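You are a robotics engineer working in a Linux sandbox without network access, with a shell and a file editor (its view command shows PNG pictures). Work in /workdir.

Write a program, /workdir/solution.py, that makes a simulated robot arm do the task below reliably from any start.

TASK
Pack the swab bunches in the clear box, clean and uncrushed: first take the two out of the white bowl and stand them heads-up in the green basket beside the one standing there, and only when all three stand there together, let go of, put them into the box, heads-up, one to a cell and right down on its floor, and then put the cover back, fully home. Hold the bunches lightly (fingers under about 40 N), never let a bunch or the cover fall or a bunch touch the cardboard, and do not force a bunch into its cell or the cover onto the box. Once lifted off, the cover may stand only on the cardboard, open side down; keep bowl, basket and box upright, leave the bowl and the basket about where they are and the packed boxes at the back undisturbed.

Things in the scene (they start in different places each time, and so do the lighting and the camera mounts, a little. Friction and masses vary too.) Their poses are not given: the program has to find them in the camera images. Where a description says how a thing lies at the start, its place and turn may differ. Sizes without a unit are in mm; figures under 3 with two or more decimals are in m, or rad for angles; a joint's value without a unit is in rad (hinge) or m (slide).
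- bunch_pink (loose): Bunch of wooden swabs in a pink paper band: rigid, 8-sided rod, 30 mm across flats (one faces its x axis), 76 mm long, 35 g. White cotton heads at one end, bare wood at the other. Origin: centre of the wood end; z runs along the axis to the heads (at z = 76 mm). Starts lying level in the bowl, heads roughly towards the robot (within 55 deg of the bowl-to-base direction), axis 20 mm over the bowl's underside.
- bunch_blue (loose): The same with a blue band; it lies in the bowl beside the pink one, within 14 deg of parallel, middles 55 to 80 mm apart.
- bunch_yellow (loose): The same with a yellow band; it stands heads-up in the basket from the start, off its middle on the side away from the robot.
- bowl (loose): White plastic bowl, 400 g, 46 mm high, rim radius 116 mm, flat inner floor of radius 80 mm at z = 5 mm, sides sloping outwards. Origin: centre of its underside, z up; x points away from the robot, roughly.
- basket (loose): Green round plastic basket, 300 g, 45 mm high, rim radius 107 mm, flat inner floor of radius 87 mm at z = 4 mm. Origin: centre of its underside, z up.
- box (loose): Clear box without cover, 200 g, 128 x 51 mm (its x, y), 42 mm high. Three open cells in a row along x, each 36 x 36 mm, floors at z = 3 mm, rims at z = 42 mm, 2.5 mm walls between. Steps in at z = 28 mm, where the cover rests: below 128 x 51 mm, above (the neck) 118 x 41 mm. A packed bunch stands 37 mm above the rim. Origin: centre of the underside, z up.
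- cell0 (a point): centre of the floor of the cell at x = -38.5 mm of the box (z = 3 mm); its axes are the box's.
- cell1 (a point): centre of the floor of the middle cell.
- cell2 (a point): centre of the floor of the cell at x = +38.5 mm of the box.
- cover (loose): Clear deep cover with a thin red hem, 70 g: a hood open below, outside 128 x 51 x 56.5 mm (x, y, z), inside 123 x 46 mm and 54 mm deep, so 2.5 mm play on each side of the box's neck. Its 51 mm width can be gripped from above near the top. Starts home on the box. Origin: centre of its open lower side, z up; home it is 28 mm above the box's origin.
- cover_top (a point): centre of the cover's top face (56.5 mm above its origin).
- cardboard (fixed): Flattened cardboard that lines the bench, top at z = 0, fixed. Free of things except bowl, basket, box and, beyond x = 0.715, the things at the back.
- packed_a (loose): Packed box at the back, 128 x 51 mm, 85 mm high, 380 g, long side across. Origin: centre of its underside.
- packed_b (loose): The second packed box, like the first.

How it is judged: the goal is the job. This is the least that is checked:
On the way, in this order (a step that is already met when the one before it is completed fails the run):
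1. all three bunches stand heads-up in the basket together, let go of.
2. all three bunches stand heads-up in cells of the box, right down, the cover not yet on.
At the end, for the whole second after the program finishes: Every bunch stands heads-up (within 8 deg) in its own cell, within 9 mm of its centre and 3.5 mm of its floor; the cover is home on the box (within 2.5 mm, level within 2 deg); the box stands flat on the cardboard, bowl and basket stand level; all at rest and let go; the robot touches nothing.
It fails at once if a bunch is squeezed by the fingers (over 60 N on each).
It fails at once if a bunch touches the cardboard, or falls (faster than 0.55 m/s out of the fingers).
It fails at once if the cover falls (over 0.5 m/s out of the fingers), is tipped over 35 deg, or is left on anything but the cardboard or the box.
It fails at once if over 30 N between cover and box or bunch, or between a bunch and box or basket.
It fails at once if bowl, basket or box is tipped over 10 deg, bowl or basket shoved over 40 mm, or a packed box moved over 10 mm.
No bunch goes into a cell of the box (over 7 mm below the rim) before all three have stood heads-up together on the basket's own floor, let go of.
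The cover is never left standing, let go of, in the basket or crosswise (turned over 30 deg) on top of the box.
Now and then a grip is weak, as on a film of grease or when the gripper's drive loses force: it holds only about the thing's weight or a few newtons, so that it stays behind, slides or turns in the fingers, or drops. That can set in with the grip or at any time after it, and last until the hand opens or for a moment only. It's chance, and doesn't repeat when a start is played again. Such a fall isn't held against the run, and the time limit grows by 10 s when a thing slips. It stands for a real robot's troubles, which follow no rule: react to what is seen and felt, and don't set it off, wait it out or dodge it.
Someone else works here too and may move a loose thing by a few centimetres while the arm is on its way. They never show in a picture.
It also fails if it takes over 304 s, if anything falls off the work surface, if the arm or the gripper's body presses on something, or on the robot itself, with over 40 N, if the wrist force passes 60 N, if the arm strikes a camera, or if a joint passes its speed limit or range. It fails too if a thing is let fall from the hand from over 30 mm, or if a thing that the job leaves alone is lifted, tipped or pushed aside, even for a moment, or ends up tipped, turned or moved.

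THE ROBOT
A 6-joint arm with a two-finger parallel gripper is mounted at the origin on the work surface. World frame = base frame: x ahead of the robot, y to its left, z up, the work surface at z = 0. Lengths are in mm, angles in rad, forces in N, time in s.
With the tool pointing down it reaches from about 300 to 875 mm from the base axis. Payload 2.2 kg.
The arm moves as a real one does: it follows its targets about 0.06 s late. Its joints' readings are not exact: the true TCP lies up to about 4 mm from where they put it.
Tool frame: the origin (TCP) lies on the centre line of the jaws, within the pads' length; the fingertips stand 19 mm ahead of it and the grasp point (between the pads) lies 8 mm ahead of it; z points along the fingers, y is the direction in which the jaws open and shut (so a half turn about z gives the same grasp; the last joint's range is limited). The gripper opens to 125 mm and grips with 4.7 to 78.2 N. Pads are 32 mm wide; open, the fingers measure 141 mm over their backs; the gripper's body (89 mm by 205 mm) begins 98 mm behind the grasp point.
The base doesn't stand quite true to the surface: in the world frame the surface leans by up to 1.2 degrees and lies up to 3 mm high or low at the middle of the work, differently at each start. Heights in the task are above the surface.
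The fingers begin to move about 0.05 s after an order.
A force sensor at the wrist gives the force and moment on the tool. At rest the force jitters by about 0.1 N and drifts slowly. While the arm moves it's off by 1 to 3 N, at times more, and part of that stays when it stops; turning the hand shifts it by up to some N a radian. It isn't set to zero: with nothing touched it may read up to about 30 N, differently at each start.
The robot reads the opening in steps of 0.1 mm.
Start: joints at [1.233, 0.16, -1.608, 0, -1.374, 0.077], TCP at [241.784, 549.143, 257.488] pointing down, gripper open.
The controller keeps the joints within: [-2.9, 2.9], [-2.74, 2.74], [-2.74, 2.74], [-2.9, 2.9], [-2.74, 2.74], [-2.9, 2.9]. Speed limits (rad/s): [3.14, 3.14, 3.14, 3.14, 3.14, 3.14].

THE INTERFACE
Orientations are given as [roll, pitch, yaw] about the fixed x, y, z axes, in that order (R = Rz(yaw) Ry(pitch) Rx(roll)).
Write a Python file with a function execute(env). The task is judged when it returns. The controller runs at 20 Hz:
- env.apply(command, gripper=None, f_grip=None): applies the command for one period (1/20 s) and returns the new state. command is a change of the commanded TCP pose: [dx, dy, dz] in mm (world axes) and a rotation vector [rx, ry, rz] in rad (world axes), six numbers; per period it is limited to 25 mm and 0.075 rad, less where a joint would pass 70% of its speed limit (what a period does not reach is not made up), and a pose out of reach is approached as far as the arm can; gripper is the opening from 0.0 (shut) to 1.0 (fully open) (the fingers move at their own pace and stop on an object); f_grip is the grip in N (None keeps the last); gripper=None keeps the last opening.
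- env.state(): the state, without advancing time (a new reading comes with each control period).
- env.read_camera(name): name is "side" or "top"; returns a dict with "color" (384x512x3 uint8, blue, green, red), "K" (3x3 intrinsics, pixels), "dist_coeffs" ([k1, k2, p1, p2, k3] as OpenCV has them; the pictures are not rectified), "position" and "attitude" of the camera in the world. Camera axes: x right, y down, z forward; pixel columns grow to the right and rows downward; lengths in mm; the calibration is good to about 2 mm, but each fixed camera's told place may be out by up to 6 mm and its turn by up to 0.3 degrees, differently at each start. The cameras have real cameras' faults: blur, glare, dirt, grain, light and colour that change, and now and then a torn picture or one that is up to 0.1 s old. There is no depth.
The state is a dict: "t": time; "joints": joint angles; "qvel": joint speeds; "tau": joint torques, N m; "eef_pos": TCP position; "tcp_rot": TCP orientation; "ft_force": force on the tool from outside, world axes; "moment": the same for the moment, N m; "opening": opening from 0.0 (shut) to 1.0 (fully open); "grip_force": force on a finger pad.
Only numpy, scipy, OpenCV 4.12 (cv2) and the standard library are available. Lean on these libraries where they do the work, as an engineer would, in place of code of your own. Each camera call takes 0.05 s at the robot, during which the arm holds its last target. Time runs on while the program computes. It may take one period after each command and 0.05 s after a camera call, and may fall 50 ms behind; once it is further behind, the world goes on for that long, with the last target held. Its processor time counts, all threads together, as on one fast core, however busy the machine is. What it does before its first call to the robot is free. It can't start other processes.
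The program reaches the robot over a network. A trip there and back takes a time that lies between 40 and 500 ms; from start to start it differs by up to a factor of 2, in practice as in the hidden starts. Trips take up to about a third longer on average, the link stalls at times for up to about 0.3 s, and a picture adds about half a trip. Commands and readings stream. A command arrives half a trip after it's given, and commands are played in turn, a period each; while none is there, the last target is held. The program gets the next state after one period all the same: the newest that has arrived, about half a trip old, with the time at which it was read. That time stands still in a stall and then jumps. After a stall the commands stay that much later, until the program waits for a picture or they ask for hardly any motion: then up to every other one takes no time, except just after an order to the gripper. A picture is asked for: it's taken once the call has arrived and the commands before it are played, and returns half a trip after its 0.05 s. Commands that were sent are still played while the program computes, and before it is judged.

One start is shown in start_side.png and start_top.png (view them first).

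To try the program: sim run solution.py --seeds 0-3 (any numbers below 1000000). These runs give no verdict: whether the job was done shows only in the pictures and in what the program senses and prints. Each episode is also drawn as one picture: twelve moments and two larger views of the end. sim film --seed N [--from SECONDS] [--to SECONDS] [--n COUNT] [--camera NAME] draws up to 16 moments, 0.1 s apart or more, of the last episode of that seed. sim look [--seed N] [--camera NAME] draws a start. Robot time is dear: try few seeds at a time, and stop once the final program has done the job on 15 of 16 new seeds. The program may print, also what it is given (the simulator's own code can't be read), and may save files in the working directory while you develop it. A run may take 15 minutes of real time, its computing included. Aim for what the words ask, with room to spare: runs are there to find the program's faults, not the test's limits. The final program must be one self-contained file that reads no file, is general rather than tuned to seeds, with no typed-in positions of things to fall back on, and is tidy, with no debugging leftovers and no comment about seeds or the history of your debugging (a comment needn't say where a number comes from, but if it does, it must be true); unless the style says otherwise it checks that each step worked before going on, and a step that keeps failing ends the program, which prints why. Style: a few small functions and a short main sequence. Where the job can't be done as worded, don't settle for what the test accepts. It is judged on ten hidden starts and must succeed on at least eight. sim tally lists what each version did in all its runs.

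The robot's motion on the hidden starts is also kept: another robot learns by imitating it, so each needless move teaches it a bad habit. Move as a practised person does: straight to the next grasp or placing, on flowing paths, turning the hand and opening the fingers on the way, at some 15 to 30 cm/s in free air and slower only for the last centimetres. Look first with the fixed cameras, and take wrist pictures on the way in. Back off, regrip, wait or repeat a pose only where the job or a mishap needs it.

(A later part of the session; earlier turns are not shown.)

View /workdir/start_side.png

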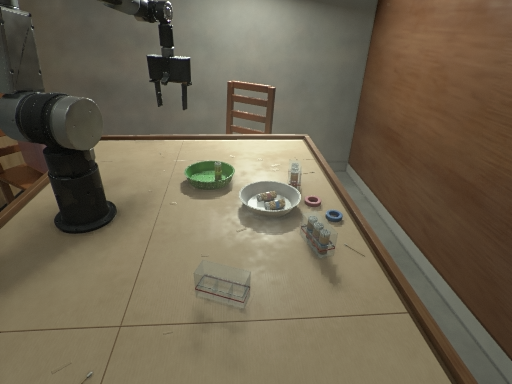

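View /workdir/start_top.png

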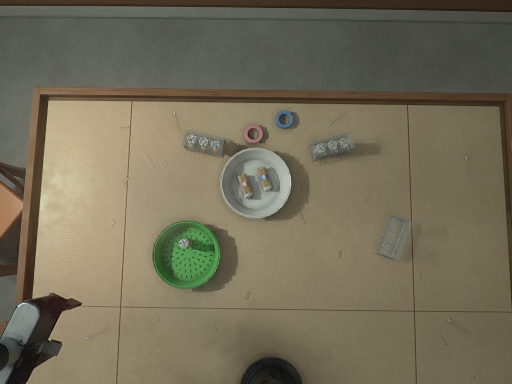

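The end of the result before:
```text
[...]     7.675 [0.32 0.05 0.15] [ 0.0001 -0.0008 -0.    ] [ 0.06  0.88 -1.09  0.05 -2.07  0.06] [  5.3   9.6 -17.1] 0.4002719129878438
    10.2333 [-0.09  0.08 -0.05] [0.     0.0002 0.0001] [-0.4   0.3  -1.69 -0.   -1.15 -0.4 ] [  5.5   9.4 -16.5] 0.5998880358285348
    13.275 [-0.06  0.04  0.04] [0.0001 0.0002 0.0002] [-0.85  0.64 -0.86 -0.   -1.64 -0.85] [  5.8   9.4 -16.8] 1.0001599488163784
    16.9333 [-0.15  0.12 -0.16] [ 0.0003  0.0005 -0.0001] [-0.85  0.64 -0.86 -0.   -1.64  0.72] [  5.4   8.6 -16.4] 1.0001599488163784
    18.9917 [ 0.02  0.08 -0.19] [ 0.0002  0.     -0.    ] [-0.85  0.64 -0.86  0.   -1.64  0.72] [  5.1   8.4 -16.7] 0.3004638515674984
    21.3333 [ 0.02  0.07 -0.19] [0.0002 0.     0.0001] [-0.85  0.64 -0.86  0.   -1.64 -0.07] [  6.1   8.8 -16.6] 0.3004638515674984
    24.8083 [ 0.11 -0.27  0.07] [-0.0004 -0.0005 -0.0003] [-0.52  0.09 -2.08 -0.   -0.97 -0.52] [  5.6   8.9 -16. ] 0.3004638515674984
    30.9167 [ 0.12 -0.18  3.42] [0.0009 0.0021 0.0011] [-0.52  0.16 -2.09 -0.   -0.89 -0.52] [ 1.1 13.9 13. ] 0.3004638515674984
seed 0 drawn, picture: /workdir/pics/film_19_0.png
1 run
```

```bash
cd /workdir; python3 - <<'E'
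import pickle,cv2,numpy as np
np.set_printoptions(suppress=True,linewidth=200)
log,pics=pickle.load(open('data/ex.pkl','rb'))
cv2.imwrite('m_a.png',np.vstack([np.hstack([pics[i][n]['color'] for i in r]) for r in((1,2,3),(4,5,7)) for n in('top','side')]))
for P,R,s in log[-60:]: print(round(s['t'],2),P.round(2),s['eef_pos'].round(2),s['ft_force'].round(1),s['moment'].round(3))
for P,R,s in log[:70:2]: print(round(s['t'],2),P.round(2),s['eef_pos'].round(2),s['ft_force'].round(1),round(s['opening'],3))
E
python3 -c "import matplotlib"
```

View /workdir/m_a.png

```text
27.76 [ 400.   -280.     23.25] [ 400.06 -279.9    25.23] [  5.6   9.8 -16.4] [ 0.155 -0.138 -0.013]
27.82 [ 400. -280.   23.] [ 400.07 -279.9    24.89] [  5.5   9.4 -16.4] [ 0.159 -0.129 -0.021]
27.88 [ 400.   -280.     22.75] [ 400.07 -279.9    24.65] [  5.5   9.3 -16.5] [ 0.161 -0.14  -0.031]
27.93 [ 400.  -280.    22.5] [ 400.07 -279.91   24.4 ] [  5.6   9.2 -16.4] [ 0.175 -0.143 -0.02 ]
27.98 [ 400.   -280.     22.25] [ 400.08 -279.9    24.15] [  5.4   9.6 -16.7] [ 0.164 -0.141 -0.029]
28.02 [ 400. -280.   22.] [ 400.07 -279.91   23.9 ] [  5.8   9.5 -16.5] [ 0.157 -0.133 -0.022]
28.06 [ 400.   -280.     21.75] [ 400.07 -279.9    23.73] [  5.9   9.4 -16.2] [ 0.156 -0.147 -0.02 ]
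28.12 [ 400.  -280.    21.5] [ 400.08 -279.9    23.4 ] [  5.9   9.8 -16.6] [ 0.158 -0.14  -0.026]
28.17 [ 400.   -280.     21.25] [ 400.07 -279.9    23.19] [  5.9   9.7 -16.3] [ 0.155 -0.137 -0.038]
28.22 [ 400. -280.   21.] [ 400.07 -279.9    22.94] [  5.4   9.8 -16.5] [ 0.152 -0.138 -0.023]
28.25 [ 400.   -280.     20.75] [ 400.04 -279.95   22.78] [  5.6   9.4 -16.7] [ 0.171 -0.14  -0.024]
28.31 [ 400.  -280.    20.5] [ 399.99 -280.03   22.49] [  5.6   9.4 -16.5] [ 0.159 -0.128 -0.022]
28.37 [ 400.   -280.     20.25] [ 399.98 -280.04   22.19] [  5.5   9.6 -16.3] [ 0.162 -0.148 -0.023]
28.42 [ 400. -280.   20.] [ 399.96 -280.06   21.94] [  5.3   9.6 -16.1] [ 0.162 -0.122 -0.031]
28.42 [ 400.   -280.     19.75] [ 399.96 -280.06   21.94] [  5.3   9.6 -16.1] [ 0.162 -0.122 -0.031]
28.42 [ 400.  -280.    19.5] [ 399.96 -280.06   21.94] [  5.3   9.6 -16.1] [ 0.162 -0.122 -0.031]
28.42 [ 400.   -280.     19.25] [ 399.96 -280.06   21.94] [  5.3   9.6 -16.1] [ 0.162 -0.122 -0.031]
28.42 [ 400. -280.   19.] [ 399.96 -280.06   21.94] [  5.3   9.6 -16.1] [ 0.162 -0.122 -0.031]
28.67 [ 400.   -280.     18.75] [ 399.97 -280.06   20.7 ] [  6.    9.5 -16.7] [ 0.152 -0.143 -0.031]
28.71 [ 400.  -280.    18.5] [ 399.97 -280.06   20.49] [  5.8   9.6 -16.6] [ 0.167 -0.154 -0.019]
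28.77 [ 400.   -280.     18.25] [ 399.92 -280.03   20.19] [  5.6   9.7 -16.7] [ 0.161 -0.153 -0.039]
28.82 [ 400. -280.   18.] [ 399.88 -280.01   20.09] [  5.3   9.5 -16.5] [ 0.155 -0.136 -0.015]
28.88 [ 400.   -280.     17.75] [ 400.04 -280.08   19.96] [  5.6   9.4 -16.5] [ 0.159 -0.151 -0.019]
28.91 [ 400.  -280.    17.5] [ 400.07 -280.12   19.82] [  5.7   9.5 -16.4] [ 0.168 -0.15  -0.034]
28.97 [ 400.   -280.     17.25] [ 400.01 -280.08   19.49] [  6.1   9.7 -16.2] [ 0.161 -0.136 -0.008]
29.02 [ 400. -280.   17.] [ 399.99 -280.07   19.26] [  5.9   9.8 -13.8] [ 0.273 -0.133 -0.016]
29.07 [ 400.   -280.     16.75] [ 400.   -280.07   19.24] [  5.3   9.7 -12.3] [ 0.376 -0.027 -0.016]
29.12 [ 400.  -280.    16.5] [ 400.02 -280.08   19.21] [  5.1  10.4 -10.7] [0.529 0.077 0.001]
29.17 [ 400.   -280.     16.25] [ 400.03 -280.1    19.18] [ 4.5 10.5 -8.7] [0.664 0.205 0.014]
29.22 [ 400. -280.   16.] [ 400.04 -280.1    19.16] [ 4.3 10.9 -7.1] [0.805 0.274 0.025]
29.27 [ 400.   -280.     15.75] [ 400.05 -280.11   19.13] [ 3.8 11.2 -4.5] [0.926 0.352 0.02 ]
29.32 [ 400.  -280.    15.5] [ 400.05 -280.12   19.11] [ 3.6 11.6 -2.7] [1.031 0.421 0.028]
29.35 [ 400.  -280.    15.5] [ 400.07 -280.12   19.09] [ 3.5 11.9 -1.3] [1.119 0.479 0.032]
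29.41 [ 400.  -280.    15.5] [ 400.07 -280.13   19.07] [ 3.  11.8  0.7] [1.244 0.561 0.046]
29.45 [ 400.  -280.    15.5] [ 400.07 -280.13   19.05] [ 2.6 12.4  1.9] [1.331 0.625 0.042]
29.52 [ 400.  -280.    15.5] [ 400.09 -280.15   19.02] [ 2.4 12.8  4.5] [1.507 0.745 0.051]
29.57 [ 400.  -280.    15.5] [ 400.09 -280.15   19.  ] [ 2.  12.7  6.2] [1.627 0.809 0.061]
29.62 [ 400.  -280.    15.5] [ 400.11 -280.16   18.97] [ 1.5 13.3  8. ] [1.72  0.875 0.067]
29.68 [ 400.  -280.    15.5] [ 400.11 -280.16   18.95] [ 1.3 13.5 10.2] [1.868 0.971 0.077]
29.73 [ 400.  -280.    15.5] [ 400.12 -280.17   18.93] [ 1.2 13.9 12.2] [1.991 1.051 0.067]
29.77 [ 400.  -280.    15.5] [ 400.12 -280.17   18.92] [ 1.2 14.  12.8] [2.038 1.077 0.079]
29.8 [ 400.  -280.    15.5] [ 400.12 -280.17   18.91] [ 0.9 13.8 13.1] [2.059 1.063 0.071]
29.88 [ 400.  -280.    15.5] [ 400.12 -280.17   18.91] [ 1.1 14.2 13. ] [2.045 1.066 0.08 ]
29.92 [ 400.  -280.    15.5] [ 400.12 -280.18   18.91] [ 1.  14.1 13. ] [2.033 1.071 0.088]
29.98 [ 400.  -280.    15.5] [ 400.12 -280.17   18.91] [ 1.1 14.2 13.1] [2.04  1.069 0.081]
30.02 [ 400.  -280.    15.5] [ 400.12 -280.17   18.91] [ 1.  14.2 13.1] [2.025 1.076 0.077]
30.07 [ 400.  -280.    15.5] [ 400.12 -280.17   18.91] [ 1.2 14.  13. ] [2.036 1.067 0.092]
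30.12 [ 400.  -280.    15.5] [ 400.12 -280.17   18.91] [ 1.2 13.9 12.8] [2.033 1.067 0.068]
30.15 [ 400.  -280.    15.5] [ 400.13 -280.17   18.92] [ 0.9 13.7 13. ] [2.03  1.061 0.072]
30.15 [ 400.  -280.    15.5] [ 400.13 -280.17   18.92] [ 0.9 13.7 13. ] [2.03  1.061 0.072]
30.15 [ 400.  -280.    15.5] [ 400.13 -280.17   18.92] [ 0.9 13.7 13. ] [2.03  1.061 0.072]
30.15 [ 400.  -280.    15.5] [ 400.13 -280.17   18.92] [ 0.9 13.7 13. ] [2.03  1.061 0.072]
30.96 [ 400.   -280.     19.13] [ 400.12 -280.17   18.91] [ 1.1 13.8 13.2] [2.034 1.065 0.086]
31.02 [ 400.  -280.    28.7] [ 400.12 -280.17   18.91] [ 1.1 13.9 12.8] [2.029 1.082 0.072]
31.07 [ 400.   -280.     42.24] [ 400.13 -280.18   18.92] [ 1.2 14.  13.1] [2.035 1.061 0.087]
31.12 [ 400.   -280.     57.75] [ 400.12 -280.17   18.93] [ 1.4 13.6 10.3] [1.935 1.018 0.075]
31.17 [ 400.   -280.     73.26] [ 400.   -280.1    19.18] [  6.8   9.4 -13.3] [ 0.293 -0.335 -0.031]
31.21 [ 400.  -280.    86.8] [ 397.06 -278.46   21.46] [  6.    9.8 -20.8] [ 0.161 -0.158 -0.036]
31.27 [ 400.   -280.     96.37] [ 394.3  -276.81   34.88] [  0.8  13.7 -17.3] [ 0.425  0.348 -0.038]
31.32 [ 400. -280.  100.] [ 398.34 -278.92   46.82] [ 10.9   7.8 -17.6] [ 0.023 -0.664 -0.024]
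0.0 [241.78 549.14 257.49] [239.27 544.79 251.87] [  5.1   9.9 -16.6] 1.0
0.08 [241.78 549.14 257.49] [239.32 544.75 251.85] [  5.1   9.6 -16.5] 1.0
0.17 [241.78 549.14 257.49] [239.28 544.78 251.87] [  5.2   9.9 -16.5] 1.0
0.27 [241.78 549.14 257.49] [239.3  544.76 251.86] [  5.1   9.7 -16.7] 1.0
0.38 [241.78 549.14 257.49] [239.3  544.77 251.87] [  5.2   9.7 -16.7] 1.0
1.03 [242.25 548.64 257.31] [239.3  544.77 251.86] [  5.2   9.9 -16.6] 1.0
1.12 [245.84 544.78 255.92] [239.3  544.77 251.87] [  5.    9.8 -16.6] 1.0
1.22 [252.67 537.43 253.28] [239.28 544.69 252.04] [  5.2  10.  -17.3] 0.964
1.32 [262.39 526.98 249.53] [242.03 545.11 253.58] [  4.   11.4 -16.4] 0.761
1.43 [274.63 513.82 244.8 ] [248.79 539.62 252.83] [  4.9  10.6 -17.4] 0.544
1.51 [289.04 498.33 239.23] [256.23 531.85 250.54] [  5.6  10.9 -16.7] 0.426
1.62 [305.25 480.91 232.97] [268.32 518.7  246.1 ] [  4.4  11.2 -15.8] 0.402
1.73 [322.9  461.93 226.15] [283.1  502.69 240.66] [  5.6  11.3 -16.9] 0.4
1.83 [341.63 441.79 218.91] [300.09 484.27 234.33] [  5.1  10.5 -16.5] 0.4
1.93 [361.08 420.87 211.4 ] [317.37 465.55 227.84] [  6.5  10.3 -15.8] 0.4
2.02 [380.89 399.57 203.74] [332.66 448.99 222.06] [  5.4   9.8 -16.1] 0.4
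2.12 [400.7  378.27 196.09] [353.41 426.53 214.17] [  4.3  10.2 -15.9] 0.4
2.23 [420.16 357.35 188.57] [374.73 403.47 206.02] [  5.3  10.5 -15.9] 0.4
2.33 [438.89 337.21 181.34] [394.53 382.08 198.42] [  5.9  11.6 -16. ] 0.4
2.43 [456.54 318.24 174.52] [414.06 360.98 190.89] [  6.    9.9 -17.7] 0.4
2.53 [472.74 300.81 168.26] [432.98 340.53 183.57] [  2.8   9.2 -15.9] 0.4
2.62 [487.15 285.32 162.69] [448.   324.28 177.74] [  5.4   9.1 -16.7] 0.4
2.73 [499.39 272.16 157.96] [467.5  303.18 170.14] [  6.4  10.4 -18. ] 0.4
2.83 [509.11 261.71 154.21] [481.2  288.31 164.74] [  5.4  10.  -16.3] 0.4
2.93 [515.94 254.36 151.57] [495.19 273.12 159.63] [  5.7   9.5 -16.3] 0.4
3.03 [519.53 250.5  150.18] [505.83 262.09 156.08] [  6.2   8.4 -15.1] 0.4
3.13 [520. 250. 150.] [513.35 253.77 152.91] [  5.4   8.9 -16.7] 0.4
3.23 [520. 250. 150.] [517.96 249.85 151.16] [  5.9   8.3 -16.3] 0.4
3.33 [520. 250. 150.] [519.63 249.11 150.33] [  5.7   9.3 -16.5] 0.4
3.42 [520. 250. 150.] [519.75 249.4  150.17] [  5.5   9.6 -15.9] 0.4
3.52 [520. 250. 150.] [519.54 249.23 149.56] [  5.6   9.6 -16.5] 0.4
4.2 [520.  249.7 150. ] [520.   249.93 149.95] [  5.4   9.7 -16.1] 0.4
4.29 [520.   247.41 150.  ] [519.99 250.01 149.98] [  5.3   9.7 -16.4] 0.4
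4.4 [520. 243. 150.] [519.91 250.48 150.06] [  5.1  10.1 -16.2] 0.4
4.49 [520.   236.67 150.  ] [519.34 249.45 149.94] [  5.2  10.4 -16.6] 0.4
Traceback (most recent call last):
  File "<string>", line 1, in <module>
    import matplotlib
ModuleNotFoundError: No module named 'matplotlib'
```

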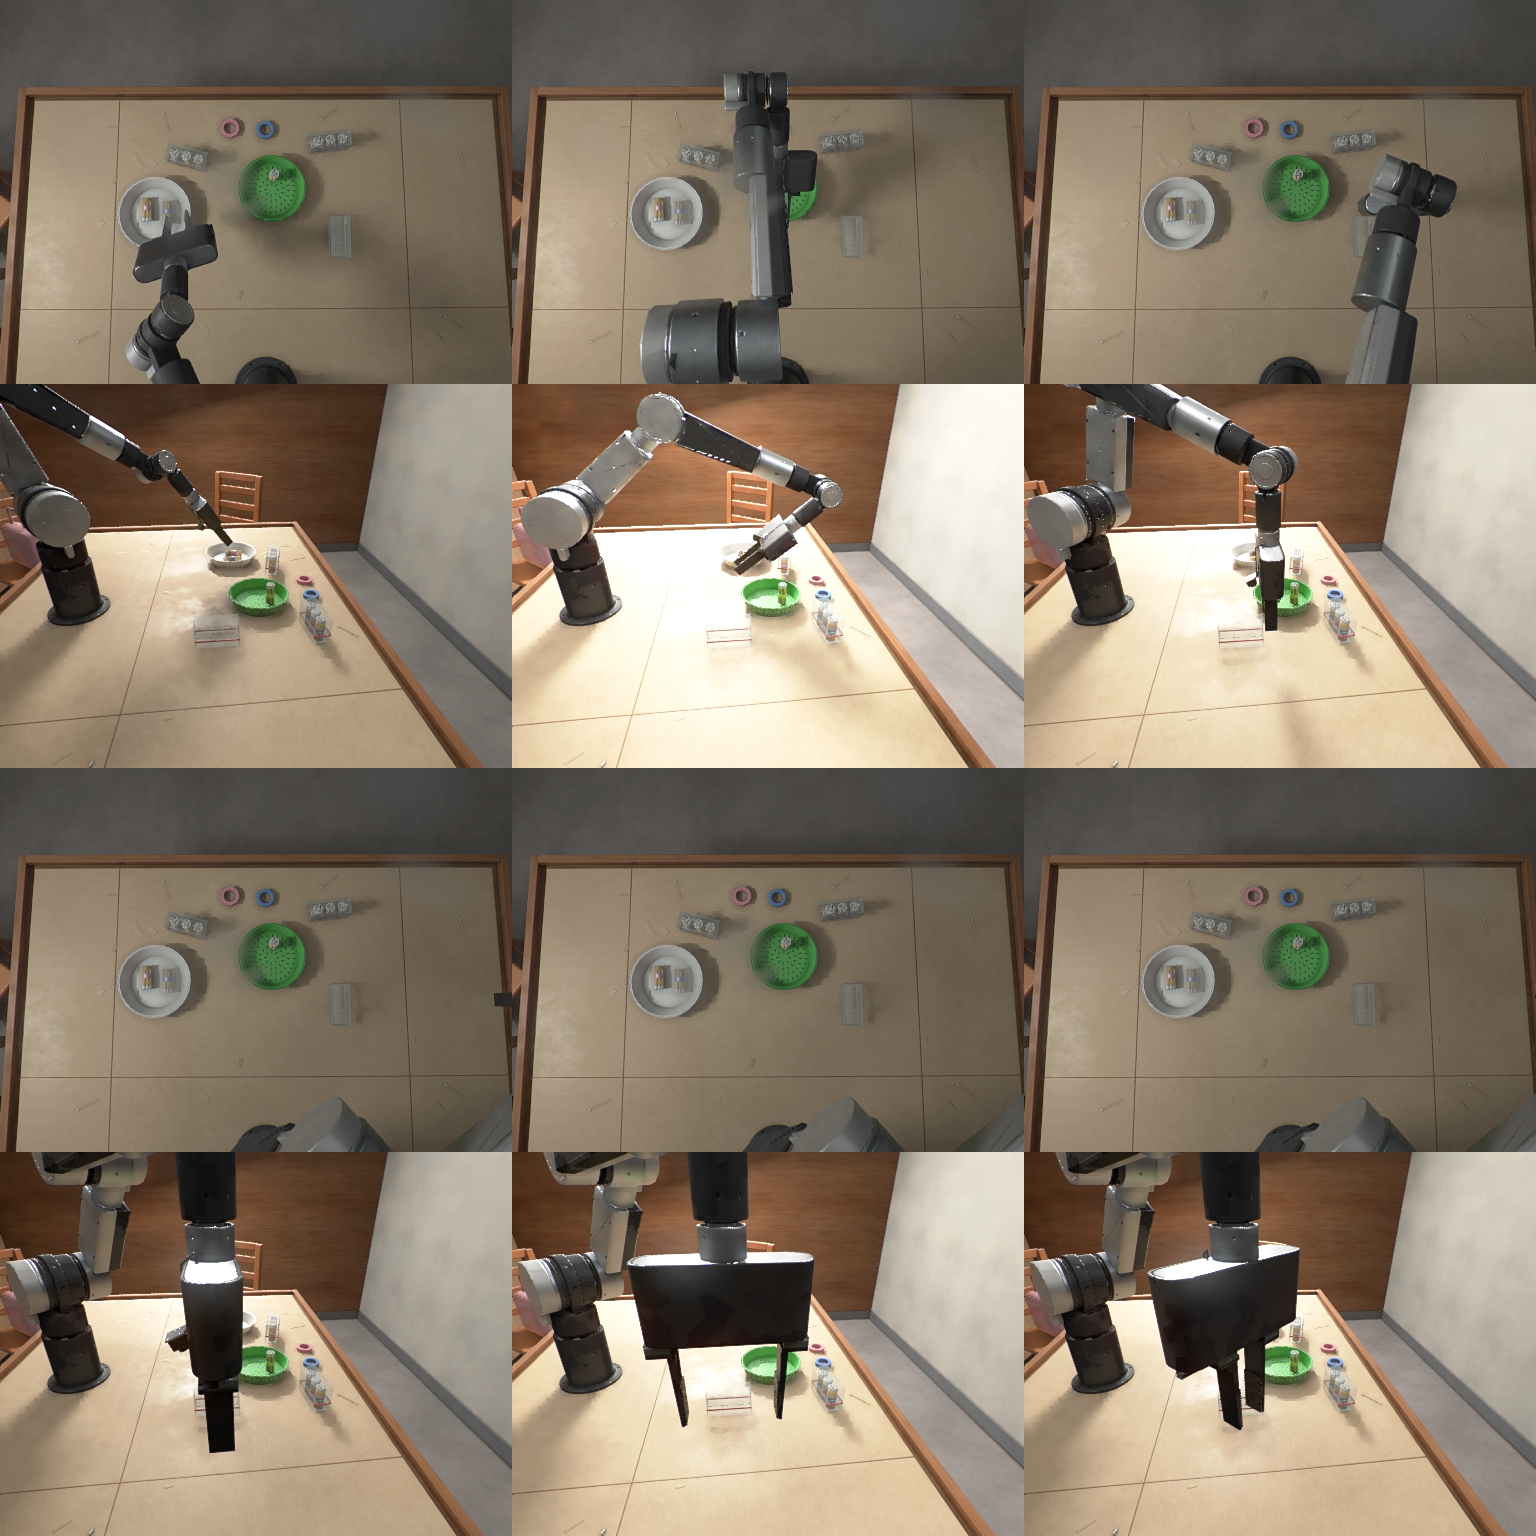

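```bash
cd /workdir; cat > kin.py <<'E'
import pickle,cv2,numpy as np
from scipy.spatial.transform import Rotation as Rot
from scipy.optimize import least_squares
np.set_printoptions(suppress=True,linewidth=200)
log,pics=pickle.load(open('data/ex.pkl','rb'))
S=[s for _,_,s in log[::4]]
Q=np.array([s['joints'] for s in S]);X=np.array([s['eef_pos'] for s in S]);RR=Rot.from_euler('xyz',[s['tcp_rot'] for s in S])
import itertools
for sg in itertools.product((1,-1),repeat=2):
  Rs=[Rot.from_euler('z',Q[:,0])]
  for a,q in zip('yyzyz',(Q[:,1],-Q[:,2],sg[0]*Q[:,3],-Q[:,4],sg[1]*Q[:,5])): Rs.append(Rs[-1]*Rot.from_euler(a,q))
  E=(Rs[-1].inv()*RR); m=E.mean(); e=(E*m.inv()).magnitude().max(); print(sg,e,m.as_rotvec())
  if e<0.02:
    cols=[(0,2),(0,1),(0,0),(1,2),(1,0),(2,2),(2,0),(3,1),(4,2),(4,0),(5,0),(5,1)]
    A=np.stack([Rs[i].as_matrix()[:,:,j].ravel() for i,j in cols],1)
    c=np.linalg.lstsq(A,X.ravel(),rcond=None)[0]; print(list(zip(cols,c.round(1))),np.abs(A@c-X.ravel()).max())
t=[cv2.resize(pics[i]['side']['color'][90:320,100:330],None,fx=3,fy=3,interpolation=cv2.INTER_CUBIC) for i in (4,5,6,7)]
t=[(255*(x/255.)**.6).astype('uint8') for x in t]
cv2.imwrite('m_a.png',np.vstack([np.hstack(t[:2]),np.hstack(t[2:])]))
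t=[cv2.resize(pics[i]['top']['color'][180:290,290:400],None,fx=3,fy=3,interpolation=cv2.INTER_CUBIC) for i in (0,2,4,9)]
t2=[cv2.resize(pics[i]['side']['color'][190:300,150:260],None,fx=3,fy=3,interpolation=cv2.INTER_CUBIC) for i in (0,2,8,9)]
cv2.imwrite('m_b.png',np.vstack([np.hstack(t),np.hstack(t2)]))
E
python3 kin.py
```

View /workdir/m_a.png

View /workdir/m_b.png

```text
(1, 1) 9.814745636867769e-16 [0.         0.         3.14159265]
[((0, 2), np.float64(339.6)), ((0, 1), np.float64(15.9)), ((0, 0), np.float64(-0.0)), ((1, 2), np.float64(404.1)), ((1, 0), np.float64(0.0)), ((2, 2), np.float64(544.4)), ((2, 0), np.float64(-0.0)), ((3, 1), np.float64(-61.8)), ((4, 2), np.float64(374.4)), ((4, 0), np.float64(0.0)), ((5, 0), np.float64(-0.0)), ((5, 1), np.float64(0.0))] 1.1937117960769683e-12
(1, -1) 1.7149597776277667 [0.        0.        2.8617005]
(-1, 1) 0.8097192240576537 [-0.02235325 -0.03127682  3.0927053 ]
(-1, -1) 1.752879732412145 [ 0.         -0.04015413  2.82369708]
```

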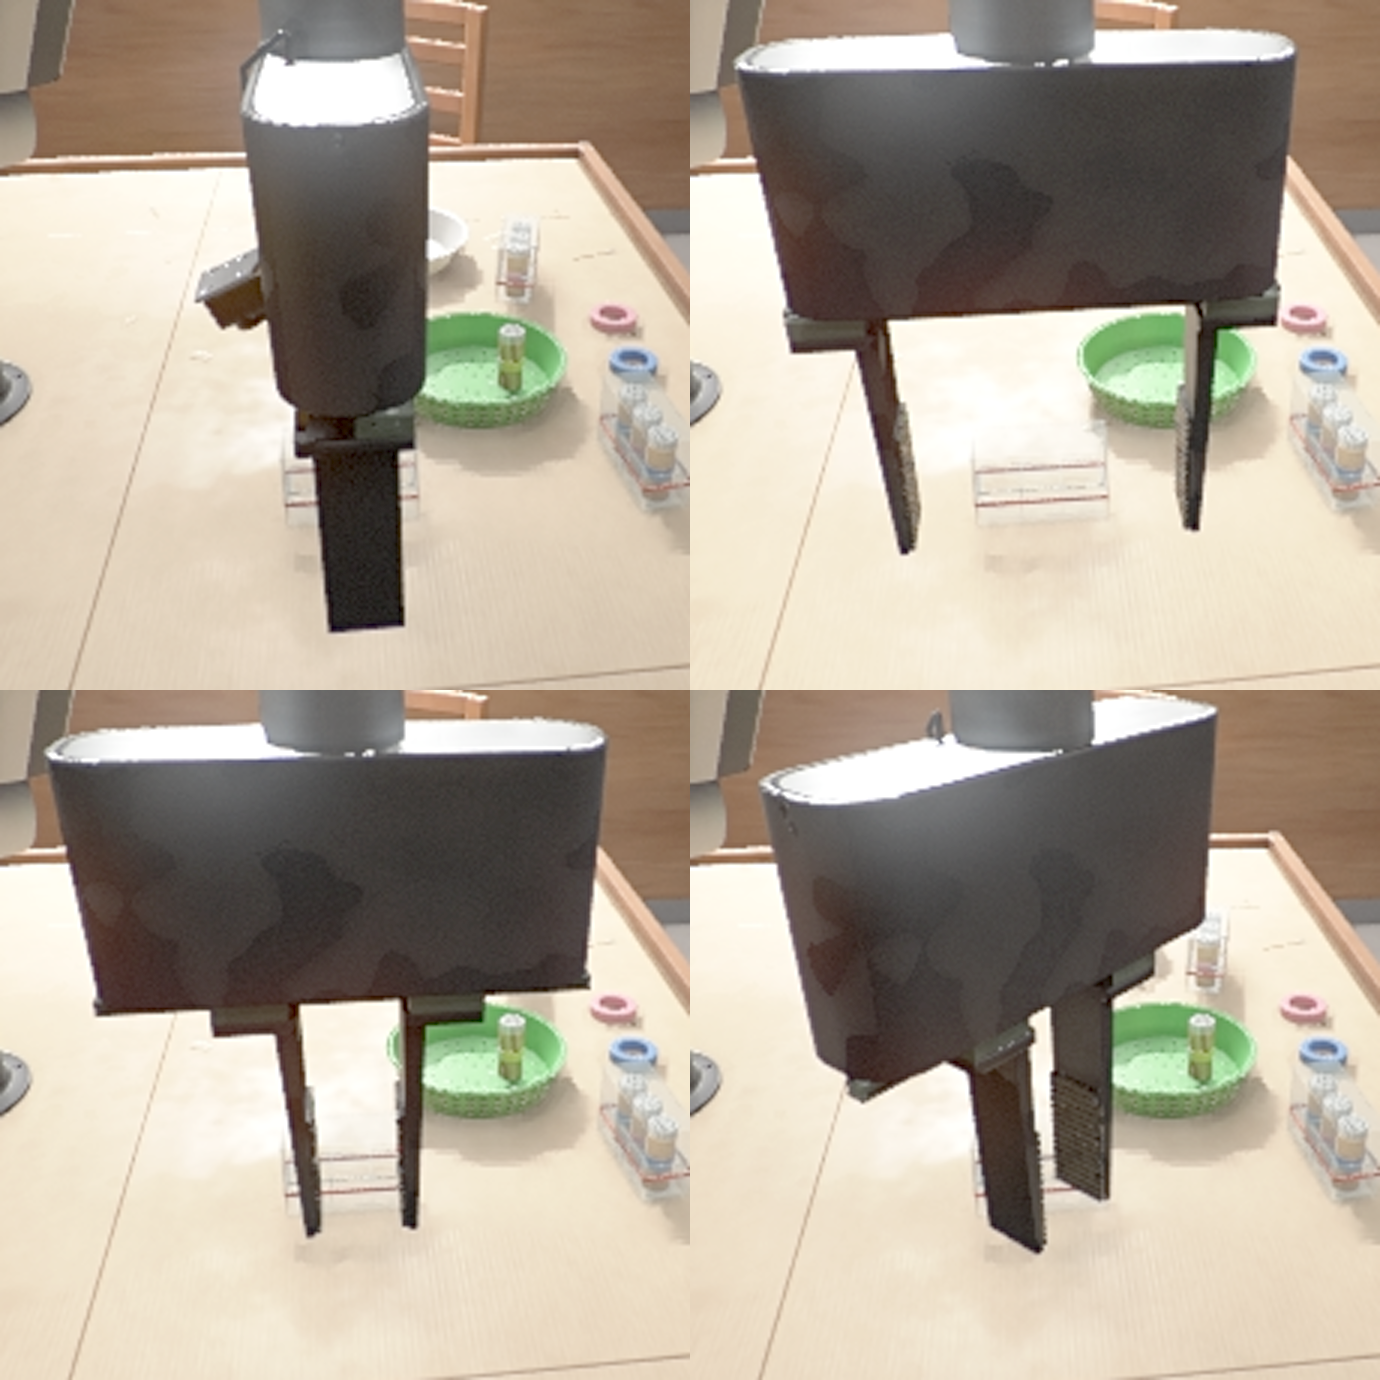

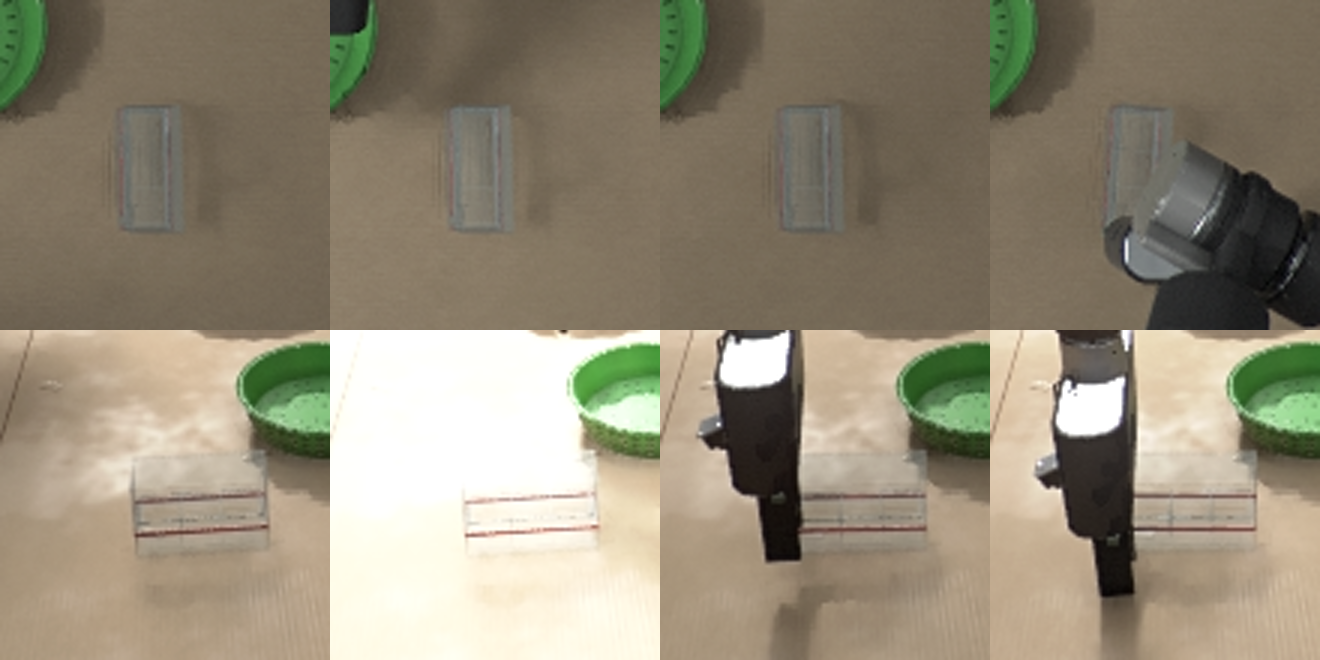

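```bash
cd /workdir; cat > core.py <<'E'
import cv2
import numpy as np
from scipy.ndimage import convolve1d
from scipy.spatial.transform import Rotation

cv2.setNumThreads(1)

PERIOD = 0.05
START_TCP = np.array([241.784, 549.143, 257.488])
START_JOINTS = np.array([1.233, 0.16, -1.608, 0.0, -1.374, 0.077])
JOINT_RANGE = np.array([2.9, 2.74, 2.74, 2.9, 2.74, 2.9])
JOINT_AXES = np.array([[0, 0, 1], [0, 1, 0], [0, -1, 0], [0, 0, 1], [0, -1, 0], [0, 0, 1.0]])
LINKS = np.array([[0, 15.9, 339.6], [0, 0, 404.1], [0, 0, 544.4], [0, -61.8, 0], [0, 0, 374.4], [0, 0, 0]])
FULL_OPENING = 125.0


def frame(position=(0, 0, 0), rotvec=(0, 0, 0)):
    """A 4x4 transform."""
    out = np.eye(4)
    out[:3, :3] = cv2.Rodrigues(np.array(rotvec, float))[0]
    out[:3, 3] = position
    return out


def placed(pose):
    """The transform of a pose (x, y, z, yaw, pitch)."""
    return frame(pose[:3], (0, 0, pose[3])) @ frame(rotvec=(0, pose[4], 0))


def moved(transform, points):
    return np.asarray(points) @ transform[:3, :3].T + transform[:3, 3]


def wrap(angle, period=2 * np.pi):
    return (angle + period / 2) % period - period / 2


# The hand frame sits at the grasp point, z up the fingers, y across the jaws.
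HAND_TO_TCP = frame((0, 0, 8), (np.pi, 0, 0))


def forward(joints):
    """TCP transforms, link ends and joint axes for an array of joint vectors."""
    joints = np.atleast_2d(joints)
    turn, ends, axes = np.eye(3)[None], [np.zeros((len(joints), 3))], []
    for axis, link, angle in zip(JOINT_AXES, LINKS, joints.T):
        turn = turn @ Rotation.from_rotvec(np.outer(angle, axis)).as_matrix()
        axes.append(turn @ axis)
        ends.append(ends[-1] + turn @ link)
    tcp = np.tile(np.eye(4), (len(joints), 1, 1))
    tcp[:, :3, :3], tcp[:, :3, 3] = turn * [-1, -1, 1], ends[-1]
    return tcp, np.stack(ends, 1), np.stack(axes, 1)


def inverse(tcp):
    """Elbow-up joint vectors for an array of TCP transforms; NaN where there is none."""
    upper, fore = LINKS[1, 2], LINKS[2, 2]
    wrist = tcp[:, :3, 3] - LINKS[4, 2] * tcp[:, :3, 2] - [0, 0, LINKS[0, 2]]
    span = np.linalg.norm(wrist, axis=1)
    bend = np.arccos(np.clip((span**2 - upper**2 - fore**2) / (2 * upper * fore), -0.95, 0.98))
    lean = np.arccos(wrist[:, 2] / span) - np.arctan2(fore * np.sin(bend), upper + fore * np.cos(bend))
    swing = np.arctan2(wrist[:, 1], wrist[:, 0]) - np.arctan2(LINKS[0, 1] + LINKS[3, 1], span)
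    forearm = Rotation.from_euler("ZY", np.c_[swing, lean + bend])
    a, b, c = (forearm.inv() * Rotation.from_matrix(tcp[:, :3, :3] * [-1, -1, 1])).as_euler("ZYZ").T
    joints = np.c_[swing, lean, -bend, a, -b, c]
    for _ in range(8):
        now, ends, axes = forward(joints)
        turn = Rotation.from_matrix(tcp[:, :3, :3] @ now[:, :3, :3].transpose(0, 2, 1)).as_rotvec()
        error = np.c_[tcp[:, :3, 3] - now[:, :3, 3], 300 * turn]
        jacobian = np.concatenate([np.cross(axes, ends[:, -1:] - ends[:, :-1]), 300 * axes], 2)
        normal = jacobian @ jacobian.transpose(0, 2, 1) + np.eye(6)
        joints += np.clip(np.linalg.solve(normal, jacobian @ error[..., None])[..., 0], -0.3, 0.3)
    joints[np.linalg.norm(error, axis=1) > 1] = np.nan
    return joints
E
python3 - <<'E'
from core import *
np.set_printoptions(suppress=True,linewidth=200,precision=2)
print(forward(START_JOINTS)[0])
def q(*p): return inverse((placed(p)@HAND_TO_TCP)[None])[0]
print('pick')
for r in (430,480,550,650,720):
  for a in (25,35,45):
    print(r,a,[q(r,0,z,y,-np.radians(a)) for y,z in((0,27),(0,100),(.9,27),(-.9,27))])
print('place')
for r in (450,550,650,720):
  for b in (45,60):
    print(r,b,[q(r,0,58,y,np.radians(b)) for y in(0,.8,1.5,-1.5)])
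E
```

```text
[[[  0.4    0.92  -0.   241.51]
  [  0.92  -0.4   -0.   549.07]
  [ -0.     0.    -1.   257.48]
  [  0.     0.     0.     1.  ]]]
pick
430 25 [array([ 0.17, -0.42, -2.67, -0.16, -0.46,  0.3 ]), array([ 0.17, -0.61, -2.62, -0.11, -0.71,  0.24]), array([-0.26, -0.13, -2.38,  0.57, -0.8 , -1.55]), array([ 0.46, -0.13, -2.51, -0.63, -0.78,  1.82])]
430 35 [array([ 0.19, -0.58, -2.86, -0.42, -0.28,  0.56]), array([ 0.21, -0.85, -2.81, -0.22, -0.59,  0.36]), array([-0.45, -0.08, -2.39,  0.82, -0.87, -1.92]), array([ 0.6 , -0.08, -2.56, -0.89, -0.83,  2.17])]
430 45 [array([nan, nan, nan, nan, nan, nan]), array([ 0.27, -1.23, -3.03, -0.34, -0.6 ,  0.48]), array([-0.63,  0.05, -2.38,  1.01, -0.98, -2.24]), array([ 0.72,  0.05, -2.57, -1.08, -0.93,  2.48])]
480 25 [array([ 0.14, -0.24, -2.54, -0.15, -0.41,  0.27]), array([ 0.14, -0.41, -2.5 , -0.1 , -0.62,  0.21]), array([-0.23, -0.01, -2.26,  0.58, -0.78, -1.53]), array([ 0.41, -0.01, -2.39, -0.65, -0.75,  1.78])]
480 35 [array([ 0.14, -0.33, -2.74, -0.56, -0.15,  0.67]), array([ 0.17, -0.57, -2.68, -0.23, -0.44,  0.35]), array([-0.4 ,  0.04, -2.28,  0.84, -0.84, -1.88]), array([ 0.52,  0.04, -2.45, -0.92, -0.79,  2.14])]
480 45 [array([nan, nan, nan, nan, nan, nan]), array([ 0.18, -0.72, -2.87, -0.55, -0.24,  0.66]), array([-0.56,  0.14, -2.28,  1.04, -0.95, -2.19]), array([ 0.62,  0.14, -2.48, -1.14, -0.89,  2.44])]
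550 25 [array([ 0.12, -0.03, -2.37, -0.13, -0.38,  0.23]), array([ 0.12, -0.19, -2.33, -0.09, -0.57,  0.19]), array([-0.2 ,  0.15, -2.09,  0.57, -0.77, -1.49]), array([ 0.35,  0.15, -2.22, -0.64, -0.73,  1.73])]
550 35 [array([ 0.09, -0.1 , -2.57, -0.71, -0.08,  0.79]), array([ 0.13, -0.3 , -2.51, -0.24, -0.33,  0.33]), array([-0.34,  0.18, -2.12,  0.84, -0.82, -1.82]), array([ 0.44,  0.18, -2.3 , -0.95, -0.76,  2.08])]
550 45 [array([nan, nan, nan, nan, nan, nan]), array([nan, nan, nan, nan, nan, nan]), array([-0.47,  0.26, -2.13,  1.06, -0.92, -2.13]), array([ 0.52,  0.26, -2.33, -1.19, -0.85,  2.38])]
650 25 [array([ 0.09,  0.2 , -2.11, -0.1 , -0.4 ,  0.18]), array([ 0.09,  0.07, -2.08, -0.08, -0.55,  0.15]), array([-0.16,  0.35, -1.84,  0.54, -0.8 , -1.42]), array([ 0.29,  0.35, -1.97, -0.61, -0.75,  1.63])]
650 35 [array([ 0.09,  0.14, -2.31, -0.55, -0.09,  0.61]), array([ 0.1 , -0.01, -2.26, -0.21, -0.29,  0.28]), array([-0.27,  0.37, -1.88,  0.81, -0.81, -1.73]), array([ 0.36,  0.37, -2.05, -0.93, -0.75,  1.97])]
650 45 [array([nan, nan, nan, nan, nan, nan]), array([nan, nan, nan, nan, nan, nan]), array([-0.39,  0.42, -1.9 ,  1.06, -0.89, -2.02]), array([ 0.43,  0.42, -2.11, -1.2 , -0.83,  2.28])]
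720 25 [array([ 0.08,  0.34, -1.93, -0.08, -0.44,  0.15]), array([ 0.08,  0.23, -1.9 , -0.06, -0.58,  0.13]), array([-0.14,  0.49, -1.65,  0.52, -0.83, -1.36]), array([ 0.26,  0.49, -1.77, -0.58, -0.78,  1.56])]
720 35 [array([ 0.08,  0.29, -2.11, -0.35, -0.14,  0.41]), array([ 0.09,  0.15, -2.08, -0.17, -0.31,  0.24]), array([-0.24,  0.5 , -1.7 ,  0.78, -0.83, -1.65]), array([ 0.32,  0.5 , -1.87, -0.89, -0.77,  1.89])]
720 45 [array([nan, nan, nan, nan, nan, nan]), array([nan, nan, nan, nan, nan, nan]), array([-0.34,  0.54, -1.73,  1.04, -0.89, -1.93]), array([ 0.38,  0.54, -1.93, -1.17, -0.82,  2.19])]
place
450 45 [array([ 0.06,  0.74, -1.43,  0.05, -1.75,  0.05]), array([ 0.36,  0.63, -1.64, -0.31, -1.6 , -0.33]), array([ 0.59,  0.39, -2.03, -0.62, -1.32, -0.57]), array([-0.46,  0.39, -1.89,  0.67, -1.38,  0.73])]
450 60 [array([ 0.06,  0.98, -1.2 ,  0.06, -2.01,  0.05]), array([ 0.39,  0.86, -1.46, -0.36, -1.82, -0.3 ]), array([ 0.66,  0.61, -1.92, -0.7 , -1.5 , -0.44]), array([-0.56,  0.61, -1.77,  0.77, -1.56,  0.59])]
550 45 [array([ 0.06,  0.96, -1.06,  0.04, -1.9 ,  0.05]), array([ 0.31,  0.83, -1.33, -0.34, -1.7 , -0.4 ]), array([ 0.49,  0.56, -1.79, -0.66, -1.34, -0.67]), array([-0.39,  0.56, -1.65,  0.7 , -1.41,  0.82])]
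550 60 [array([ 0.05,  1.24, -0.74,  0.06, -2.21,  0.06]), array([ 0.35,  1.06, -1.11, -0.42, -1.94, -0.4 ]), array([ 0.57,  0.75, -1.69, -0.77, -1.52, -0.55]), array([-0.48,  0.75, -1.52,  0.83, -1.6 ,  0.71])]
650 45 [array([ 0.05,  1.29, -0.5 ,  0.04, -2.13,  0.06]), array([ 0.28,  1.07, -0.93, -0.38, -1.84, -0.49]), array([ 0.43,  0.74, -1.51, -0.68, -1.39, -0.77]), array([-0.34,  0.74, -1.36,  0.71, -1.46,  0.92])]
650 60 [array([nan, nan, nan, nan, nan, nan]), array([ 0.31,  1.36, -0.59, -0.5 , -2.12, -0.54]), array([ 0.49,  0.91, -1.41, -0.82, -1.57, -0.67]), array([-0.42,  0.91, -1.24,  0.87, -1.64,  0.83])]
720 45 [array([nan, nan, nan, nan, nan, nan]), array([ 0.25,  1.34, -0.47, -0.42, -2.  , -0.59]), array([ 0.39,  0.88, -1.28, -0.69, -1.44, -0.85]), array([-0.31,  0.88, -1.13,  0.72, -1.51,  1.  ])]
720 60 [array([nan, nan, nan, nan, nan, nan]), array([nan, nan, nan, nan, nan, nan]), array([ 0.45,  1.05, -1.17, -0.85, -1.61, -0.77]), array([-0.39,  1.05, -0.99,  0.9 , -1.69,  0.93])]
```

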